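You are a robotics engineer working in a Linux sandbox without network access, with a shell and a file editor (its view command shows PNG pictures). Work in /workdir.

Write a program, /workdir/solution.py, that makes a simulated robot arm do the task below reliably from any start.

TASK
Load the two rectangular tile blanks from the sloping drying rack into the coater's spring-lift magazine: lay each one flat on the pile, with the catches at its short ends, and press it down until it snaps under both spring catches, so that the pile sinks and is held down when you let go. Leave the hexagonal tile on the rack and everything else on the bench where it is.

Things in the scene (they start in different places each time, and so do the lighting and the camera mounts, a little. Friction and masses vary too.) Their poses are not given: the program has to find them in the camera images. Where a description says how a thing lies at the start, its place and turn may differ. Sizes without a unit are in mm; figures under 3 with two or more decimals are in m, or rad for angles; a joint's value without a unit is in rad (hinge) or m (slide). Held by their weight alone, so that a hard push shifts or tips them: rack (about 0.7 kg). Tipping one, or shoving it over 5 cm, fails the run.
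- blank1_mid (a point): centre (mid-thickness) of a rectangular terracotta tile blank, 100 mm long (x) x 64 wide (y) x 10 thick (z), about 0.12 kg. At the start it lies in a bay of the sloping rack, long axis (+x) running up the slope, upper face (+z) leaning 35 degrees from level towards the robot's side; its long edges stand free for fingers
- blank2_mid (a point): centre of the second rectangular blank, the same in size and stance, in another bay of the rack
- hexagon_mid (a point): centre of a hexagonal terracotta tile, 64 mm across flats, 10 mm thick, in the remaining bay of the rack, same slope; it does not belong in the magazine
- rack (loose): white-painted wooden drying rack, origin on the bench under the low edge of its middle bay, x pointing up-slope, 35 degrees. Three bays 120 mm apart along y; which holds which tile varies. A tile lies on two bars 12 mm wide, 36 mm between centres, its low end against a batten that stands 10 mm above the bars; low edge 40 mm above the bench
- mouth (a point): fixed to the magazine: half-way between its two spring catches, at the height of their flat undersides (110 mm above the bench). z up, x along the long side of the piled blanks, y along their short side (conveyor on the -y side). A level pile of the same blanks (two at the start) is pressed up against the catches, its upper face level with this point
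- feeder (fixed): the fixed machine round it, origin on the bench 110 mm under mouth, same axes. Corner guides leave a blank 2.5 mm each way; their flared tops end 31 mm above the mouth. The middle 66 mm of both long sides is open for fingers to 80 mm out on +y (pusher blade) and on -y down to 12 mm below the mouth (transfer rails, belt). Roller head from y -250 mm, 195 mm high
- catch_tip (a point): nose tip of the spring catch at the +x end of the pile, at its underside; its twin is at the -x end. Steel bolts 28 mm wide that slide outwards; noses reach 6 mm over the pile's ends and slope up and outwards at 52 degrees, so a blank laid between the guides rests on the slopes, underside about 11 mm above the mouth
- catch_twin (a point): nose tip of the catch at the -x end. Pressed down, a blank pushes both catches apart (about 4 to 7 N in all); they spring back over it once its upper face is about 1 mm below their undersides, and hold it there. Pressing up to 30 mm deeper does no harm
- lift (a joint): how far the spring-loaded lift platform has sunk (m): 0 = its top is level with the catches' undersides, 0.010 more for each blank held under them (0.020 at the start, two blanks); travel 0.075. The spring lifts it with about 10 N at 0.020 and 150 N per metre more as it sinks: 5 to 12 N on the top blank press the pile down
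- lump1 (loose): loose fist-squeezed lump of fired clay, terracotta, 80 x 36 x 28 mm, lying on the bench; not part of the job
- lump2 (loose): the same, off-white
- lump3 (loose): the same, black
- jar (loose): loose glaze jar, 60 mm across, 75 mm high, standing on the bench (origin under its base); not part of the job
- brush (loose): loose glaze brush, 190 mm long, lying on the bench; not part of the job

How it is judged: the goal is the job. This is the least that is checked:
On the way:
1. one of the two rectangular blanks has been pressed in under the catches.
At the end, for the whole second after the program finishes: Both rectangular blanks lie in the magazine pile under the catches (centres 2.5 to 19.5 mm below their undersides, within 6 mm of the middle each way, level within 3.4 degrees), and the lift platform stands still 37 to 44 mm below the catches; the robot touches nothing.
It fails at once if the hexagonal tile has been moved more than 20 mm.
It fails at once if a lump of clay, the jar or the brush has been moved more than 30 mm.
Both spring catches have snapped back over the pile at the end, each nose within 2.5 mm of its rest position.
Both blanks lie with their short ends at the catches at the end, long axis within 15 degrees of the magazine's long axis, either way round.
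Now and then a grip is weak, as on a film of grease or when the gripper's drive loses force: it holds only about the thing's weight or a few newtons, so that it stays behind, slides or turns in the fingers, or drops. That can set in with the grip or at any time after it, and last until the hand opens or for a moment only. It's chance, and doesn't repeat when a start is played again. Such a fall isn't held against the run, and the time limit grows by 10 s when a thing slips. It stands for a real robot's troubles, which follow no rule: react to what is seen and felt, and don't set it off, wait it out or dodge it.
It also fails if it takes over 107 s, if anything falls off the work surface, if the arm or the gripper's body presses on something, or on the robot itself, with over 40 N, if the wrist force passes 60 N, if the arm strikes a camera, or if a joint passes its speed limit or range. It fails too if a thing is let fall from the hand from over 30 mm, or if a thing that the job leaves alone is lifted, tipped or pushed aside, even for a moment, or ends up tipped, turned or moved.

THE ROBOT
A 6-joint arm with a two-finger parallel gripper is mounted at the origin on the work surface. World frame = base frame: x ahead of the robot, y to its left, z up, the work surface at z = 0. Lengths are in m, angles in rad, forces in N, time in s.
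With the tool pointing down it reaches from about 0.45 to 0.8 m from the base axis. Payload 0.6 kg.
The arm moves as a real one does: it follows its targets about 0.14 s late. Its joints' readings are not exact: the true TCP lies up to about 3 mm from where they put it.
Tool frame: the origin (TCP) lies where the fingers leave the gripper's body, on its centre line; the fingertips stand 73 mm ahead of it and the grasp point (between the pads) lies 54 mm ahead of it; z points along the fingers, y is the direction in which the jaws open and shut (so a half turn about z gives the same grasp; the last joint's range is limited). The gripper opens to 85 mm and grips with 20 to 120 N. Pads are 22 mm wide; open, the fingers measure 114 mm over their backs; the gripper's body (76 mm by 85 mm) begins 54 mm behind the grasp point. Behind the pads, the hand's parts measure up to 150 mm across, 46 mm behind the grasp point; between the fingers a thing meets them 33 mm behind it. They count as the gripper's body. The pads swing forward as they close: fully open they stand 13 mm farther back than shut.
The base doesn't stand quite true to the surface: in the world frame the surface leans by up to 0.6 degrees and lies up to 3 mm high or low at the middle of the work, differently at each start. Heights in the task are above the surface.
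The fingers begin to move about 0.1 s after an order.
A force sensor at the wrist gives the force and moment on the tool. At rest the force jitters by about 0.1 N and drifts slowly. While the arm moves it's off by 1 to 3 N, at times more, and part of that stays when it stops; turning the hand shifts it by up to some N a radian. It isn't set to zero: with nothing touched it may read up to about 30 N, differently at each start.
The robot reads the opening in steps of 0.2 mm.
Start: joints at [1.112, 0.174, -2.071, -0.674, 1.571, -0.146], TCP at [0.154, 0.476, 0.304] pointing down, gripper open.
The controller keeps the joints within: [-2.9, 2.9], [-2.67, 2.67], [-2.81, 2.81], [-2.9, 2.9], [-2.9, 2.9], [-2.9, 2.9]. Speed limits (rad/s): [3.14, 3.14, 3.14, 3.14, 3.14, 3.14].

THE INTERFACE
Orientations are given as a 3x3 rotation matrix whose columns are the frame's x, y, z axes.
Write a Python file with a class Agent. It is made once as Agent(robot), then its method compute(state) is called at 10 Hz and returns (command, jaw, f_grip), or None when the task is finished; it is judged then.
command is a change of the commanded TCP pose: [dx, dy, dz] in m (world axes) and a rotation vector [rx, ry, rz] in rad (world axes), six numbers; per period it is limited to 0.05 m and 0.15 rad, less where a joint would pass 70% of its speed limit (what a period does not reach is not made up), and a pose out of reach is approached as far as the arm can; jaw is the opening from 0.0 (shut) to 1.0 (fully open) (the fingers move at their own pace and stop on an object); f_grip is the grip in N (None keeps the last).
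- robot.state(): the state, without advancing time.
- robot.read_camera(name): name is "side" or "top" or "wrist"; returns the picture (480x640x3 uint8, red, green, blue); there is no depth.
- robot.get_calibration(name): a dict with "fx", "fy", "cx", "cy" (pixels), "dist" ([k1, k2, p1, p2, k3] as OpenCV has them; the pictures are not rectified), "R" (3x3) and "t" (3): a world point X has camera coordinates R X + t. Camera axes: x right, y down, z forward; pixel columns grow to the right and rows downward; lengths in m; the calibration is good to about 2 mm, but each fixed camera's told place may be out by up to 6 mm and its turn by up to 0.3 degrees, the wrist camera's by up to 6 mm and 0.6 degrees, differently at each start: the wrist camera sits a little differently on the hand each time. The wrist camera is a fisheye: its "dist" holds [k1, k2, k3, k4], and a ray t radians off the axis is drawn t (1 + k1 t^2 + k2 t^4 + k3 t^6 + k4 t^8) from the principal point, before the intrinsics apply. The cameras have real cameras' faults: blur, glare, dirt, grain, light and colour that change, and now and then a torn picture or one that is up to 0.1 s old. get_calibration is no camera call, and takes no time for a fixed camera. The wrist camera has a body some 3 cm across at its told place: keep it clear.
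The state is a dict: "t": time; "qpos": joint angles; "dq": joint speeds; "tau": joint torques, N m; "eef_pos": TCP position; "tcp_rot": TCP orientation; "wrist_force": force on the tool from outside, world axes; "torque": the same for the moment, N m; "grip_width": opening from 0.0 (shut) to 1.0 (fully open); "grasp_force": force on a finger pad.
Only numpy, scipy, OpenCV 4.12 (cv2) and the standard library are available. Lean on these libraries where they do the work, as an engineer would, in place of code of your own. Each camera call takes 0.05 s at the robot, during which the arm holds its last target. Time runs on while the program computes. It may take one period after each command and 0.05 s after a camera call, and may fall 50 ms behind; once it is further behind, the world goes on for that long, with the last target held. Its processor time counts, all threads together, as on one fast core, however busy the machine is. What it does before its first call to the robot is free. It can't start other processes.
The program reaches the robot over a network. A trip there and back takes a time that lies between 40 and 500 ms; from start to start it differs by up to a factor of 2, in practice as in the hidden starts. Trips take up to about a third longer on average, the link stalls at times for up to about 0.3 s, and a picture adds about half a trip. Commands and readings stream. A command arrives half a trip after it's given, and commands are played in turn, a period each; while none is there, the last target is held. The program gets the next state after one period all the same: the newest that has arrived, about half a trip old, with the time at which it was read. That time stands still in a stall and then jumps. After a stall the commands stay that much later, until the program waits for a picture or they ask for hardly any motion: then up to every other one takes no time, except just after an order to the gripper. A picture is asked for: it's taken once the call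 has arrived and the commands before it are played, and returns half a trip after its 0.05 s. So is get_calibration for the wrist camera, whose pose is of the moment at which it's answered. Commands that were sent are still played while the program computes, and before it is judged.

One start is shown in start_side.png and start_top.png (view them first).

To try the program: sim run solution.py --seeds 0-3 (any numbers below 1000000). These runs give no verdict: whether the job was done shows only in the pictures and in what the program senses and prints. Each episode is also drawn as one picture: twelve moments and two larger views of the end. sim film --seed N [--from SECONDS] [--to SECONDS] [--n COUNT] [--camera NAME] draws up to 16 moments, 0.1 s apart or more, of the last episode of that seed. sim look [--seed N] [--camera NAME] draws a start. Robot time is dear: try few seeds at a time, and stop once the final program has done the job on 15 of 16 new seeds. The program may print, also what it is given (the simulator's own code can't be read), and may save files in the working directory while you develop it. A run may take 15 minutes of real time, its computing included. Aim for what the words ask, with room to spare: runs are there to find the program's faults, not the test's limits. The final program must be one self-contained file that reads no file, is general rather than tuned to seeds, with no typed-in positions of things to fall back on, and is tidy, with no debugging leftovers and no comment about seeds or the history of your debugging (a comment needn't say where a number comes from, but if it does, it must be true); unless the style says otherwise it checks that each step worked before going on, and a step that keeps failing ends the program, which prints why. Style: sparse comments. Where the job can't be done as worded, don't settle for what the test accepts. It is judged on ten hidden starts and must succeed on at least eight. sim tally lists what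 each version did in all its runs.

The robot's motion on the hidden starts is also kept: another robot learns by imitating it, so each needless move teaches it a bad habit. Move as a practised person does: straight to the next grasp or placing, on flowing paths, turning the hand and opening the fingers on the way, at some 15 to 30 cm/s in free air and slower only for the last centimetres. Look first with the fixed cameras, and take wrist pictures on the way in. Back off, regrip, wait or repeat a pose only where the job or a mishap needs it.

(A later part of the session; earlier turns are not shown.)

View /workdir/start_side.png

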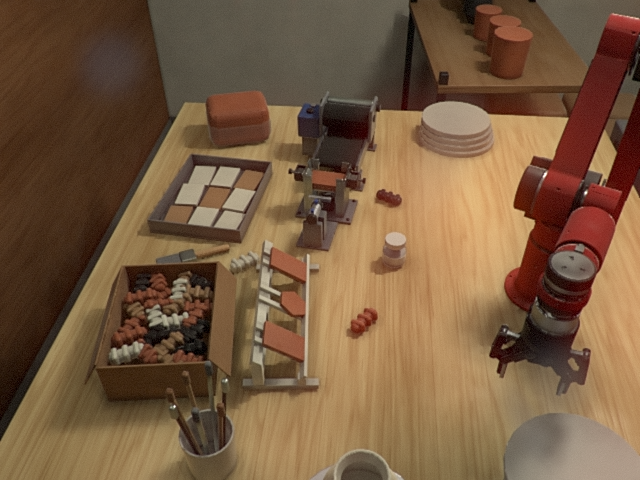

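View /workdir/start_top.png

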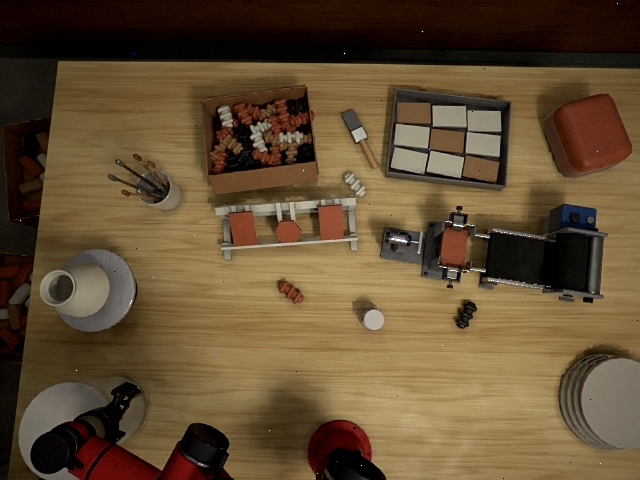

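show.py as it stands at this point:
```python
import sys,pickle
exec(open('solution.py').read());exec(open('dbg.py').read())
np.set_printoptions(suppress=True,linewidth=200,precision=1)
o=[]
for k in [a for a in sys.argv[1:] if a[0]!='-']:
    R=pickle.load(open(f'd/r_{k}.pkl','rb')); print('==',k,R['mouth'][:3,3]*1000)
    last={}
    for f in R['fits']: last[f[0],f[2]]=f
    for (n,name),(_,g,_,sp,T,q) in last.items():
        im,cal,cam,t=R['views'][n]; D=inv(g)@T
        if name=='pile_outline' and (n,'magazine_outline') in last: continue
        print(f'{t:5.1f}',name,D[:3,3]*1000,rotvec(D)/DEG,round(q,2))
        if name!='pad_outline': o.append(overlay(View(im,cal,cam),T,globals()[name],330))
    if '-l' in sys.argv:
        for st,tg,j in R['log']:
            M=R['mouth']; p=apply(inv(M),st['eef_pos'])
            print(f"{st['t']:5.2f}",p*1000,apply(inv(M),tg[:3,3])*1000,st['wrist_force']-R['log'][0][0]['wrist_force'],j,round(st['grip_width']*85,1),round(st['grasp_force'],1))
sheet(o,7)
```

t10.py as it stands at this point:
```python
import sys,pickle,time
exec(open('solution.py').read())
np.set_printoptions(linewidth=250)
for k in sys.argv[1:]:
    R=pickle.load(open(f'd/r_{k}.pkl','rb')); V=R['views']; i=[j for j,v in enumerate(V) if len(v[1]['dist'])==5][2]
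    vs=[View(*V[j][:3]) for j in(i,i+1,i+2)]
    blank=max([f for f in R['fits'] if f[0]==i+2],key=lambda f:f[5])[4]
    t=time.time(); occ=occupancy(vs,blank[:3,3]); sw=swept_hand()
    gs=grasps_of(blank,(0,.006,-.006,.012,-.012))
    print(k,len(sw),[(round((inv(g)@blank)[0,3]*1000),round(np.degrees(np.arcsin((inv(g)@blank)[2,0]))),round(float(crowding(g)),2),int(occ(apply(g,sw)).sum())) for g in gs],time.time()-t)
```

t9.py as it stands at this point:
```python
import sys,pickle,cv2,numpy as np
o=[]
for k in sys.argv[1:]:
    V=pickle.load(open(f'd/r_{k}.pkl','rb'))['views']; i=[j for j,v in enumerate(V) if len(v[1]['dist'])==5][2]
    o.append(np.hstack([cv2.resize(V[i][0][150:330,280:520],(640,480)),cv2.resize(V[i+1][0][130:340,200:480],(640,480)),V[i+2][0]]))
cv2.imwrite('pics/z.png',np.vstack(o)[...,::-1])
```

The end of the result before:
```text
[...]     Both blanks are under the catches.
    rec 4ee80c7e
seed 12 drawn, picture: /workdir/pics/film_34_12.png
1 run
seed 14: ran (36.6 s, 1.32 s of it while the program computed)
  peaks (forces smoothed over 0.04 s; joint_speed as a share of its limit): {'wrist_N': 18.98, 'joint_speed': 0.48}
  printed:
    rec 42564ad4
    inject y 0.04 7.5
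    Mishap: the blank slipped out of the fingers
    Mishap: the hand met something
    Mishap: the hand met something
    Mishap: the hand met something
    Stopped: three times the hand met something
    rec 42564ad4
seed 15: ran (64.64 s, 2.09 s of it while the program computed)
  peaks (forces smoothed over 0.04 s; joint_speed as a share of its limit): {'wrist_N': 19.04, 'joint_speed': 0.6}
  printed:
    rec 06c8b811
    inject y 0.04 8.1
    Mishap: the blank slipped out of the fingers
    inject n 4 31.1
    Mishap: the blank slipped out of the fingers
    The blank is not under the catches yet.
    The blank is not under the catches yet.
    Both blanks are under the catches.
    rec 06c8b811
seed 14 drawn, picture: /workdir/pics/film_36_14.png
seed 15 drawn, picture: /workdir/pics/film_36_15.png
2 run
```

```bash
cd /workdir; python3 show.py 42564ad4 -l | awk '!/^ *[0-9.]+ \[/ || ($1+0>16 && $1+0<25)' | cut -c1-110 | awk 'NR<14||NR%2'; python3 show.py 06c8b811 -l | awk '!/^ *[0-9.]+ \[/ || ($1+0>46)' | cut -c1-110| awk 'NR<22||NR%3==0'
```

View /workdir/pics/film_36_15.png

View /workdir/pics/film_34_12.png

```text
== 42564ad4 [ 548. -180.  110.]
  0.0 pad_outline [-2.2  1.9 -1.2] [ 0. -0. -0.] 0.91
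  3.6 blank_outline [-0.4 -2.5 -0.4] [-0.2 -0.3 -1.7] 1.0
  8.2 held_outline [-0.9 -0.1 -3.2] [ -0.  -30.9   0. ] 0.06
  8.2 magazine_outline [-0.5  0.   0. ] [0.1 0.  0. ] 0.78
  8.2 held_outline [-1.   0.   0.9] [ -0.  -25.4   0. ] 0.06
  8.2 magazine_outline [-0.8  0.   0. ] [-0.2  0.   0.1] 0.72
 16.2 blank_outline [-6.3 -0.1 -7.1] [ 0.2 -0.2 -0.3] 0.96
 23.1 blank_outline [ 0.1 -1.   0.5] [ 0.2 -0.2 -0. ] 0.98
 29.9 blank_outline [-0.1  0.3 -0.6] [ 0.2 -0.1  0. ] 1.0
16.02 [-107.7   82.9  123.8] [-100.3   62.9  120. ] [-0.2 -0.4  0.3] 0.8941176470588235 76.0 0.0
16.12 [-103.5   71.5  122.1] [-100.3   62.9  120. ] [ 0.1 -1.  -0.4] 0.8941176470588235 76.0 0.0
16.23 [-101.1   65.1  120.7] [-100.3   62.9  120. ] [ 0.2  0.  -0.2] 0.8941176470588235 76.0 0.0
16.74 [-100.    62.6  120. ] [-105.    60.8  118.6] [0.1 0.  0.1] 0.8941176470588235 76.0 0.0
16.93 [-100.3   61.9  120.2] [-121.3   53.2  113.3] [ 0.6 -0.   0.6] 0.8941176470588235 76.0 0.0
17.14 [-108.6   57.8  117.6] [-142.2   43.3  106. ] [0.8 0.  0.7] 0.8941176470588235 76.0 0.0
17.34 [-126.3   49.   111.5] [-163.    33.5   98.2] [-0.2  0.6 -0.2] 0.8941176470588235 76.0 0.0
17.53 [-145.9   39.2  104.4] [-181.1   24.8   89.9] [-0.2 -0.2 -0.4] 0.8941176470588235 76.0 0.0
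17.73 [-166.1   29.    96.4] [-187.7   21.3   82. ] [ 0.2  1.3 -0.3] 0.8941176470588235 76.0 0.0
17.93 [-181.4   21.2   88.1] [-185.4   21.9   74.8] [-0.5  0.2  0.1] 0.8941176470588235 76.0 0.0
18.13 [-185.3   18.8   80.6] [-182.2   22.8   67.5] [0.4 0.1 0.2] 0.8941176470588235 76.0 0.0
18.34 [-183.8   20.3   73.1] [-179.1   23.8   60.3] [-0.2 -0.1 -0.6] 0.8941176470588235 76.0 0.0
18.53 [-180.9   22.2   66.1] [-175.9   24.8   53.1] [0.3 0.3 0. ] 0.8941176470588235 76.0 0.0
18.74 [-177.7   23.4   58.4] [-172.7   25.8   45.8] [0.1 0.2 0.4] 0.8941176470588235 76.0 0.0
18.94 [-174.6   24.5   51.1] [-169.5   26.7   38.6] [ 0.6 -0.  -0.7] 0.8941176470588235 76.0 0.0
19.14 [-171.5   25.5   43.9] [-166.3   27.7   31.4] [-0.3  0.1  0.1] 0.8941176470588235 76.0 0.0
19.34 [-168.3   26.5   36.6] [-163.1   28.7   24.2] [ 0.1  0.1 -0.4] 0.8941176470588235 76.0 0.0
19.54 [-165.1   27.5   29.4] [-160.1   29.6   17.3] [-0.2 -0.1 -0.2] 0.8941176470588235 76.0 0.0
19.74 [-162.    28.4   22.2] [-158.    30.3   12.6] [ 0.3  0.3 -0.3] 0.8941176470588235 76.0 0.0
19.94 [-159.2   29.3   15.9] [-156.8   30.6    9.7] [0.1 0.3 0.2] 0.8941176470588235 76.0 0.0
20.12 [-157.5   29.9   12.1] [-155.6   31.     7. ] [ 0.1 -0.   0.1] 0.8941176470588235 76.0 0.0
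20.33 [-156.2   30.2    9.1] [-154.4   31.4    4.3] [ 0.4 -0.   0.2] 0.8941176470588235 76.0 0.0
20.54 [-154.9   30.6    6.2] [-153.2   31.7    1.6] [0.2 0.  0. ] 0.8941176470588235 76.0 0.0
20.74 [-153.8   31.     3.5] [-152.    32.1   -1.1] [-0.1  0.3 -0.3] 0.8941176470588235 76.0 0.0
20.94 [-153.4   31.     0.5] [-150.8   32.5   -3.8] [-8.5 -0.8  2.3] 0.8941176470588235 76.0 0.0
21.14 [-153.3   30.9   -2.5] [-153.6   31.5    1.8] [-16.3  -0.7   4.2] 0.8941176470588235 76.0 0.0
21.33 [-153.2   30.8   -4.1] [-160.5   28.9   16.1] [-16.4  -1.7   3. ] 0.8941176470588235 76.0 0.0
21.53 [-154.4   30.6    4.7] [-163.3   27.9   21.7] [ 0.3  0.  -0. ] 0.8941176470588235 76.0 0.0
21.73 [-160.4   28.2   17.6] [-160.3   29.4   26.8] [0.5 1.  0.1] 0.8941176470588235 76.0 0.0
21.94 [-162.4   27.6   22. ] [-150.    34.3   44.5] [ 0.2 -0.1 -0.8] 0.8941176470588235 76.0 0.0
22.14 [-158.4   30.3   29.7] [-136.5   40.7   66.7] [-0.1  0.  -1.1] 0.8941176470588235 76.0 0.0
22.34 [-147.2   35.9   48.4] [-122.9   47.1   88.4] [-0.  -0.5  1. ] 0.8941176470588235 76.0 0.0
22.54 [-135.5   43.1   68.7] [-110.    53.   108.5] [-1.1  1.2 -1.7] 0.8941176470588235 76.0 0.9
22.74 [-121.4   49.4   90.9] [-103.1   56.2  118.9] [ 0.6 -0.1 -0.7] 0.8941176470588235 76.0 0.0
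22.94 [-110.1   55.   109. ] [-102.4   56.5  120. ] [0.6 0.4 0.1] 0.8941176470588235 76.0 0.0
23.13 [-105.6   57.5  116.5] [-102.4   56.5  120. ] [-0.5  0.8 -0.2] 0.8941176470588235 76.0 0.0
23.66 [-102.4   56.2  119.5] [-106.9   54.6  118.6] [0.  0.4 0.1] 0.8941176470588235 76.0 0.0
23.86 [-102.4   55.9  120.3] [-122.6   47.9  113.5] [0.5 0.3 0.5] 0.8941176470588235 76.0 0.0
24.06 [-110.2   52.3  118.3] [-142.8   39.3  106.4] [ 0.7  0.4 -0.3] 0.8941176470588235 76.0 0.0
24.25 [-126.5   44.8  112.6] [-162.9   30.6   98.7] [0.6 0.6 0.4] 0.8941176470588235 76.0 0.0
24.46 [-147.    35.3  105. ] [-180.4   23.    90.5] [0.  0.8 0.5] 0.8941176470588235 76.0 0.0
24.66 [-166.5   26.3   97.1] [-186.7   20.    82.7] [ 0.7 -0.4  0.1] 0.8941176470588235 76.0 0.0
24.86 [-180.9   19.6   88.9] [-184.4   20.6   75.5] [ 0.2 -0.6 -0.1] 0.8941176470588235 76.0 0.0
== 06c8b811 [ 580.2 -184.2  105.4]
  0.0 pad_outline [ 1.5 -4.9 -3.8] [ 0. -0. -0.] 0.91
  3.4 blank_outline [-0.9 -4.4  1.5] [ 0.  -0.4 -0.6] 1.0
  8.7 held_outline [ 1.8 -0.1  1.2] [-0.  -4.9  0.1] 0.08
  8.7 magazine_outline [0.5 0.  0.2] [ 0.2  0.2 -0. ] 0.77
  8.7 held_outline [1.2 0.1 4.4] [-0.  -3.2  0.4] 0.14
  8.7 magazine_outline [0.1 0.  0. ] [ 0.3  0.2 -0. ] 0.83
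 17.3 blank_outline [ 4.2 -4.7 -3.9] [ 0.1 -0.1 -0.4] 1.0
 22.9 held_outline [ 0.3 -0.1 -0.5] [ 0.1 -0.6 -0.1] 0.89
 22.9 magazine_outline [ 0.3  0.  -0.1] [0.2 0.1 0. ] 0.78
 26.0 pile_outline [0.  0.2 0.6] [ 0.  -0.7  0.1] 0.97
 28.7 blank_outline [-5.6 -4.   1.3] [ 0.1 -0.3 -0.3] 1.0
 37.6 blank_outline [-2.2 -5.9 -2.9] [ 0.  -0.1  0.2] 1.0
 48.2 held_outline [-10.1   0.   -4.7] [ -0.  -25.3  -0.3] 0.67
 51.0 pile_outline [ 0.   0.5 21.4] [ 0.   2.7 -0.1] 1.0
 57.0 pile_outline [  0.    0.  -25.8] [-0.  -2.5  0.4] 0.98
 57.0 blank_outline [-12.3  -3.1  40. ] [ 46.8 -25.4  20.5] 0.46
 62.4 pile_outline [  0.   -0.3 -20. ] [-0.  -7.   0.7] 0.77
 62.4 blank_outline [-12.   -3.4  38.9] [ 45.5 -23.5  18.5] 0.44
46.05 [-126.2  318.9  -39.9] [-138.2  313.    -6.8] [2.8 1.7 2. ] 0.0 62.2 49.6
46.16 [-128.9  317.4  -36.8] [-142.2  311.1    5. ] [ 0.7 -0.6 -1.1] 0.0 62.2 49.2
46.47 [-138.4  312.2   -4.6] [-153.9  305.5   40.6] [ 1.2  0.8 -0.1] 0.0 62.2 49.2
46.77 [-150.1  306.5   31. ] [-165.7  299.9   76.1] [ 0.6 -0.6 -0.6] 0.0 62.2 49.2
47.06 [-161.7  301.1   65.6] [-166.4  287.9  116.4] [ 1.  -1.  -0.6] 0.0 62.2 49.2
47.36 [-169.2  293.1  103.2] [-124.3  237.6  133.5] [ 0.2 -0.3 -0.3] 0.0 62.2 49.2
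47.66 [-141.1  255.7  128. ] [-72.4 176.8 140.5] [ 0.2 -0.4 -1.4] 0.0 62.2 49.2
47.96 [-91.5 196.8 135.2] [-27.8 124.2 145.8] [ 0.1  0.1 -1.7] 0.0 62.2 49.2
48.25 [-44.  140.7 141.1] [-20.  115.  146.6] [ 1.9 -2.3 -0.8] 0.0 62.2 49.2
49.02 [-20.  114.8 146.2] [-22.7  95.4 142.3] [ 0.8 -1.1 -0.6] 0.0 62.2 49.2
49.32 [-20.7 102.5 144.5] [-29.6  44.6 130.2] [ 0.9 -1.1 -1.7] 0.0 62.2 49.2
49.61 [-26.3  58.3 134. ] [-34.7   5.5 114.9] [-0.4 -1.3 -1.2] 0.0 62.2 49.2
49.91 [-32.8  12.4 119.5] [-35.4   0.6  97.7] [ 0.5 -1.6 -0.4] 0.0 62.2 49.2
50.21 [-34.7  -0.3 102.2] [-35.4   0.6  85.5] [ 0.4 -1.1 -0.4] 0.0 62.2 49.2
50.51 [-34.8   0.1  88.8] [-35.4   0.6  78.3] [ 0.6 -1.4 -0.4] 0.0 62.2 49.2
50.82 [-33.7   0.5  81. ] [-35.4   0.6  77.8] [ 7.8 -0.2  0.9] 1.0 62.2 49.6
51.12 [-34.8  -0.   78.5] [-35.4   0.6  80.6] [ 4.1 -4.2 -1.6] 1.0 69.2 3.1
51.67 [-35.4   0.1  77.8] [-31.1   0.5 109.9] [ 2.5 -2.  -0.6] 1.0 84.9 0.8
51.97 [-33.7   0.1  99.2] [-16.3   0.3 123.5] [ 0.8 -0.9  1. ] 1.0 84.9 0.0
52.27 [-21.8   0.1 119.2] [ -2.4   0.  129.1] [ 0.4 -1.6  0.4] 1.0 84.9 0.0
52.58 [ -6.8   0.2 125.8] [  0.   0. 130.] [ 0.3 -0.6  0.2] 0.0 84.9 0.0
52.88 [ -0.9  -0.1 129.2] [  0.   0. 130.] [ 0.6 -1.   0.2] 0.0 79.5 0.0
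53.17 [ -0.   -0.4 129.7] [  0.   0. 130.] [ 0.5 -1.3  0.2] 0.0 36.0 0.0
53.47 [  0.2  -0.4 129.8] [  0.    0.  125.6] [ 0.6 -1.3  0.2] 0.0 0.0 0.0
53.77 [  0.8  -0.7 128.4] [  0.    0.  105.6] [ 1.1 -1.5  0.7] 0.0 0.0 0.0
54.08 [  0.3  -0.4 110.6] [ 0.   0.  92.4] [-0.  -0.8  0.8] 0.0 0.0 0.0
54.38 [ 0.4 -0.5 95.6] [ 0.   0.  80.6] [ 0.8 -0.8  0.5] 0.0 0.0 0.0
54.67 [ 1.5 -1.2 85.9] [ 0.   0.  68.8] [ 1.  -1.3  6.2] 0.0 -0.0 3.2
54.97 [ 1.3 -1.  74.5] [ 0.   0.  61.4] [-1.4  0.2  8.7] 0.0 0.0 4.2
55.27 [ 1.4 -0.9 64.8] [ 0.  0. 62.] [-1.6  0.1  8.7] 0.0 0.0 4.3
55.56 [ 1.4 -0.9 63.1] [ 0.   0.  80.1] [-1.5  0.1  8.8] 0.0 0.0 4.2
55.88 [ 1.3 -0.9 74. ] [  0.    0.  119.9] [ 2.5 -2.1  6.6] 0.0 -0.0 3.0
56.17 [ -0.5   0.1 106.4] [ -2.2   0.  129.8] [ 0.6 -1.7  0.3] 1.0 0.0 0.0
56.47 [ -0.5   0.  127.9] [-31.1   0.  127.7] [ 0.9 -1.4 -0.1] 1.0 4.7 0.0
56.77 [-21.1  -0.2 127.7] [-40.   0. 127.] [ 1.4 -0.4  0.5] 1.0 49.3 0.0
57.08 [-38.9  -0.5 127. ] [-37.8   0.  127.2] [ 0.9 -1.5 -0.1] 1.0 84.9 0.0
57.88 [-39.3  -0.6 127.1] [ -8.9   0.  129.3] [ 0.  -1.6  0.2] 1.0 84.9 0.0
58.18 [-16.8  -0.8 128.8] [  0.   0. 130.] [ 0.6 -1.3  0.8] 0.0 84.9 0.0
58.48 [ -0.6  -0.4 129.6] [  0.   0. 130.] [ 1.  -1.4  0.3] 0.0 80.6 0.0
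58.77 [  0.1  -0.5 129.9] [  0.   0. 130.] [ 0.6 -1.3  0.1] 0.0 38.5 0.0
59.08 [  0.3  -0.4 129.9] [  0.    0.  125.9] [ 0.7 -1.3 -0.1] 0.0 0.0 0.0
59.38 [  0.7  -0.7 128.6] [  0.    0.  102.6] [ 0.8 -1.4  0.5] 0.0 0.0 0.0
59.68 [  0.4  -0.5 109.3] [ 0.   0.  83.5] [ 1.1 -1.4  1. ] 0.0 0.0 0.0
59.98 [ 0.3 -0.4 87.9] [ 0.   0.  72.1] [ 1.1 -1.4 -0.4] 0.0 0.0 0.0
60.28 [ 0.5 -0.5 75.3] [ 0.   0.  62.6] [ 0.7 -0.8  0.3] 0.0 0.0 0.0
60.58 [ 1.8 -1.2 68. ] [ 0.  0. 61.] [-1.2  0.1  8.6] 0.0 0.0 4.1
60.88 [ 1.8 -1.2 64. ] [ 0.   0.  71.2] [-1.5  0.6  8.6] 0.0 0.0 4.3
61.18 [ 1.8 -1.2 68.5] [  0.    0.  106.9] [ 2.3 -1.6  6.4] 0.0 0.0 3.5
61.47 [-0.6  0.  90.9] [  0.   0. 130.] [ 1.5 -1.2  1.4] 0.0 0.0 0.0
61.77 [  0.2  -0.3 125.5] [-20.    0.  128.5] [ 0.9 -1.2  0.8] 1.0 0.0 0.0
62.08 [-11.7   0.1 128.2] [-40.   0. 127.] [ 1.6 -0.4  0.3] 1.0 35.7 0.0
62.38 [-36.8  -0.3 127. ] [-40.   0. 127.] [ 0.6 -1.   0. ] 1.0 78.6 0.0
63.19 [-39.7  -0.4 126.9] [-40.   0. 127.] [ 0.9 -1.1 -0.1] 1.0 84.9 0.0
```

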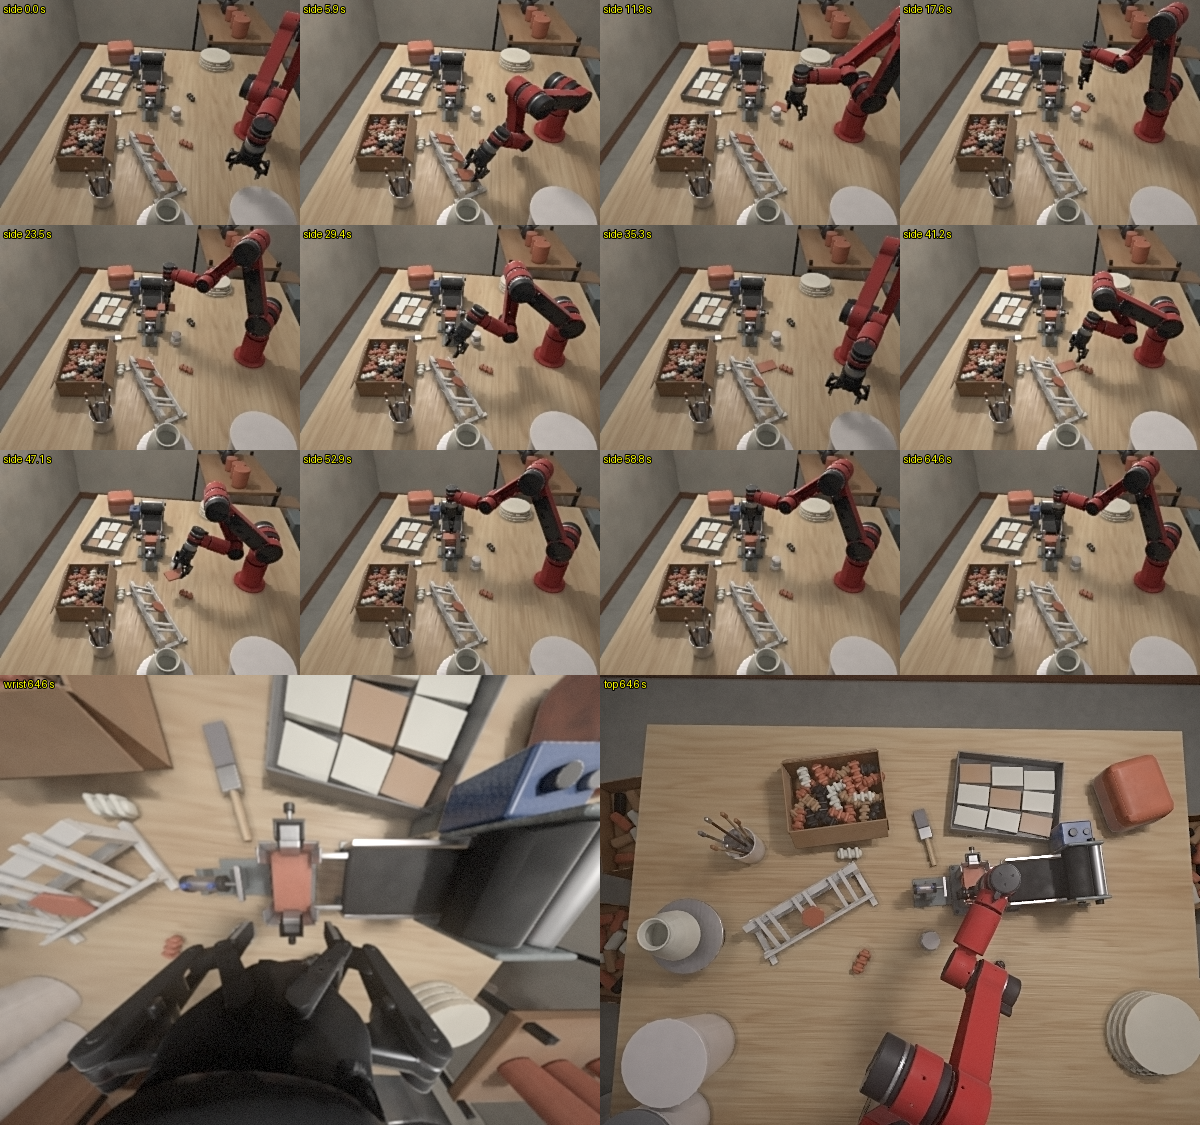

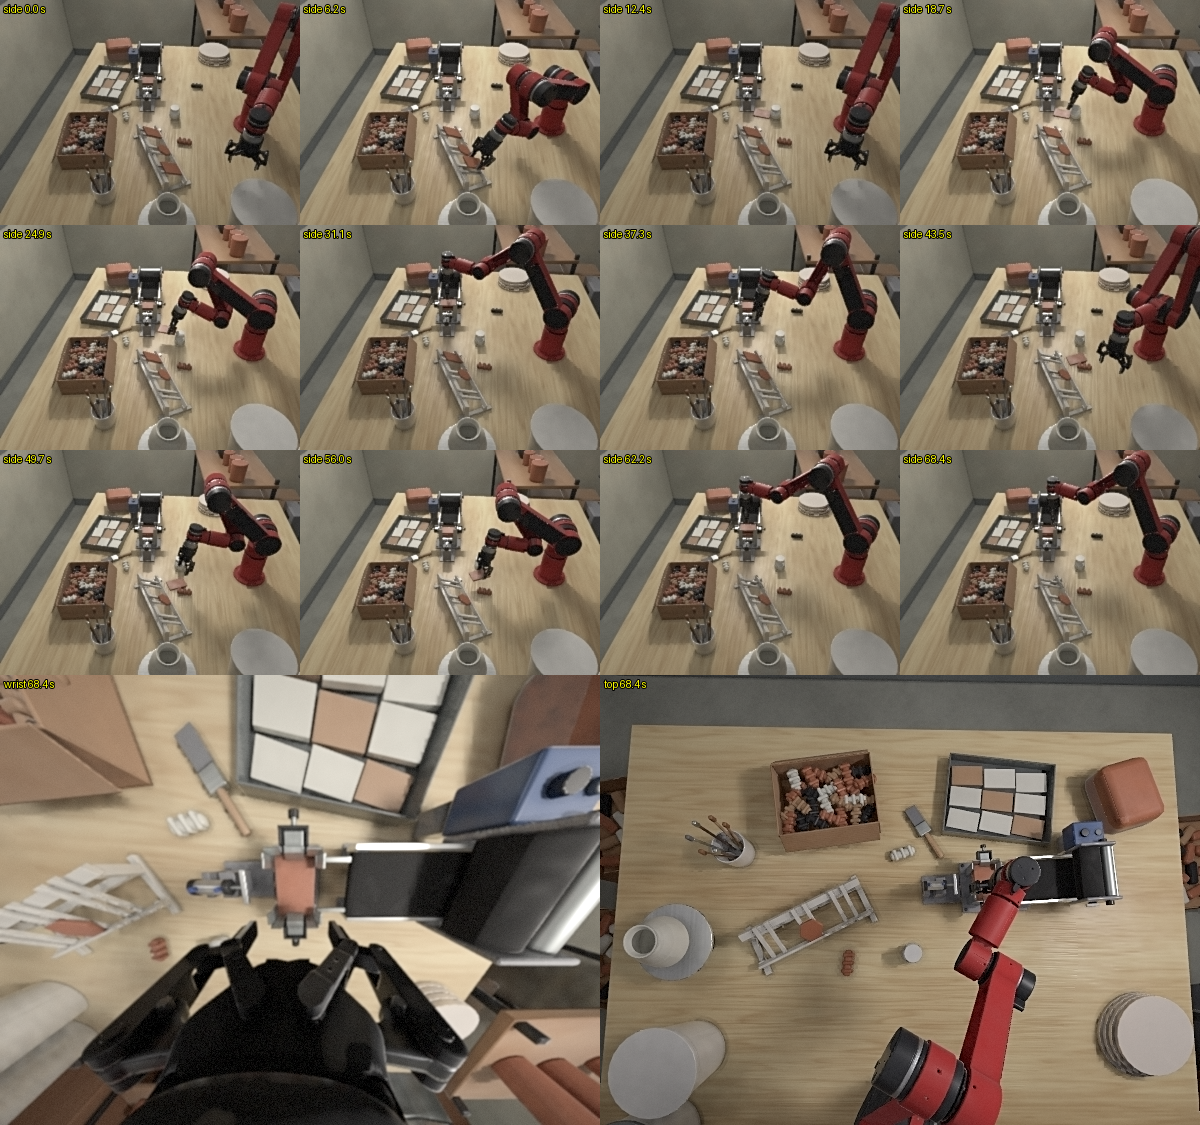

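```bash
cd /workdir; sim tally; python3 t10.py 4ee80c7e 06c8b811 | cut -c1-1500; python3 t9.py 4ee80c7e; python3 - <<'E'
import pickle
exec(open('solution.py').read())
np.set_printoptions(suppress=True,precision=1)
R=pickle.load(open('d/r_06c8b811.pkl','rb'))
for f in R['fits']:
    if f[2]=='pile_outline' and R['views'][f[0]][3]>55: D=inv(R['mouth'])@f[4]; print(f[0],D[:3,3]*1000,rotvec(D)/DEG,round(f[5],2))
E
```

View /workdir/pics/z.png

```text
versions 1-1: 2 runs
version 2, grab.py: 10 runs, on seeds 2-11; peak wrist force 0 N, highest fall 0 mm, largest shift of a thing to be left alone 0 mm
version 3, ex1.py: 1 runs, on seeds 3; peak wrist force 1 N, highest fall 0 mm, largest shift of a thing to be left alone 0 mm
version 4, ex2.py: 4 runs, on seeds 20-23; peak wrist force 9 N, highest fall 0 mm, largest shift of a thing to be left alone 15 mm
version 5, dev.py: 2 runs, on seeds 0-1; peak wrist force 21 N, highest fall 0 mm, largest shift of a thing to be left alone 20 mm
version 6, dev.py: 6 runs, on seeds 2-7; peak wrist force 18 N, highest fall 0 mm, largest shift of a thing to be left alone 20 mm
version 7, fa.py: 2 runs, on seeds 8-9; peak wrist force 9 N, highest fall 0 mm, largest shift of a thing to be left alone 20 mm
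version 8, fb.py: 2 runs, on seeds 10-11; peak wrist force 61 N, highest fall 49 mm, largest shift of a thing to be left alone 19 mm
version 9, fb.py: 1 runs, on seeds 10; peak wrist force 13 N, highest fall 65 mm, largest shift of a thing to be left alone 20 mm
version 10, fc.py: 2 runs, on seeds 12-13; peak wrist force 29 N, highest fall 81 mm, largest shift of a thing to be left alone 3 mm
version 11, fd.py: 1 runs, on seeds 14; peak wrist force 66 N, highest fall 68 mm, largest shift of a thing to be left alone 0 mm
version 12, fc.py: 1 runs, on seeds 12; peak wrist force 24 N, highest fall 46 mm, largest shift of a thing to be left alone 30 mm
version 13, fd.py: 2 runs, on seeds 14-15; peak wrist force 19 N, highest fall 82 mm, largest shift of a thing to be left alone 20 mm
The program as it stands hasn't run.
4ee80c7e 2820 [(0, 0, -0.36, 170), (-6, 0, -0.39, 194), (6, 0, -0.34, 166), (-12, 0, -0.41, 197), (12, 0, -0.32, 129), (0, 4, -0.32, 131), (-5, 4, -0.34, 159), (6, 4, -0.3, 142), (-11, 4, -0.37, 178), (12, 4, -0.28, 125), (0, -4, -0.41, 189), (-6, -4, -0.43, 205), (5, -4, -0.39, 198), (-12, -4, -0.46, 195), (11, -4, -0.37, 154), (1, 8, -0.29, 120), (-5, 8, -0.31, 130), (7, 8, -0.27, 122), (-11, 8, -0.33, 138), (13, 8, -0.25, 117), (-1, -8, -0.47, 205), (-7, -8, -0.49, 190), (5, -8, -0.45, 205), (-13, -8, -0.51, 196), (11, -8, -0.43, 172), (1, 12, -0.27, 107), (-4, 12, -0.28, 117), (7, 12, -0.25, 113), (-10, 12, -0.28, 119), (13, 12, -0.24, 103), (-1, -12, -0.53, 197), (-7, -12, -0.55, 206), (4, -12, -0.51, 200), (-13, -12, -0.58, 197), (10, -12, -0.49, 200), (2, 16, -0.19, 96), (-4, 16, -0.19, 109), (8, 16, -0.19, 93), (-10, 16, -0.19, 93), (13, 16, -0.19, 78), (-2, -16, -0.6, 205), (-8, -16, -0.62, 200), (4, -16, -0.58, 206), (-13, -16, -0.65, 214), (10, -16, -0.56, 199), (2, 20, -0.09, 77), (-3, 20, -0.09, 89), (8, 20, -0.09, 77), (-9, 20, -0.09, 91), (14, 20, -0.09, 67), (-2, -20, -0.68, 218), (-8, -20, -0.7, 243), (3, -20, -0.65, 204), (-14, -20, -0.72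, 296), (9, -20, -0.63, 199)] 0.05490922927856445
06c8b811 2820 [(0, 0, -0.11, 0), (-6, 0, -0.13, 0), (6, 0, -0.09, 0), (-12, 0, -0.15, 0), (12, 0, -0.07, 0), (0, 4, -0.07, 0), (-5, 4, -0.09, 0), (-11, 4, -0.11, 0), (0, -4, -0.15, 0), (-6, -4, -0.17, 0), (5, -4, -0.13, 0), (-12, -4, -0.19, 0), (11, -4, -0.11, 0), (-1, -8, -0.2, 0), (-7, -8, -0.22, 2), (5, -8, -0.18, 0), (-13, -8, -0.24, 6), (11, -8, -0.16, 0), (-1, -12, -0.26, 5), (-7, -12, -0.28, 8), (4, -12, -0.24, 2), (-13, -12, -0.3, 14), (10, -12, -0.22, 0), (-2, -16, -0.32, 9), (-8, -16, -0.34, 18), (4, -16, -0.3, 6), (-13, -16, -0.37, 23), (10, -16, -0.28, 5), (-2, -20, -0.39, 19), (-8, -20, -0.41, 32), (3, -20, -0.37, 16), (-14, -20, -0.44, 38), (9, -20, -0.35, 12), (6, 4, -0.05, 0), (-11, 8, -0.09, 0), (-5, 8, -0.07, 0), (12, 4, -0.03, 0), (1, 8, -0.05, 0), (-10, 12, -0.04, 0), (7, 8, -0.02, 0), (-4, 12, -0.01, 0), (13, 8, 0.01, 0), (-10, 16, 0.02, 1), (1, 12, 0.02, 0), (-4, 16, 0.05, 1), (7, 12, 0.05, 0), (2, 16, 0.08, 1), (-9, 20, 0.07, 2), (13, 12, 0.08, 0), (8, 16, 0.11, 0), (-3, 20, 0.1, 2), (13, 16, 0.14, 0), (2, 20, 0.13, 1), (8, 20, 0.17, 0), (14, 20, 0.2, 0)] 0.05255246162414551
17 [-0.  0.  4.] [ 0.  -3.   0.5] 0.97
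17 [0. 0. 4.] [-0.  -2.5  0.4] 0.97
17 [0.  0.  4.1] [-0.  -2.3  0.4] 0.98
17 [0.  0.  4.2] [-0.  -2.5  0.4] 0.98
18 [-0.  -1.3 -0.6] [-0.   2.  -0.2] 0.94
18 [-0.  -1.3 -0.6] [-0.   2.  -0.2] 0.94
18 [ 0.  -0.3  9.7] [-0.  -7.2  0.7] 0.77
18 [ 0.  -0.3 10. ] [-0.  -7.   0.7] 0.77
```

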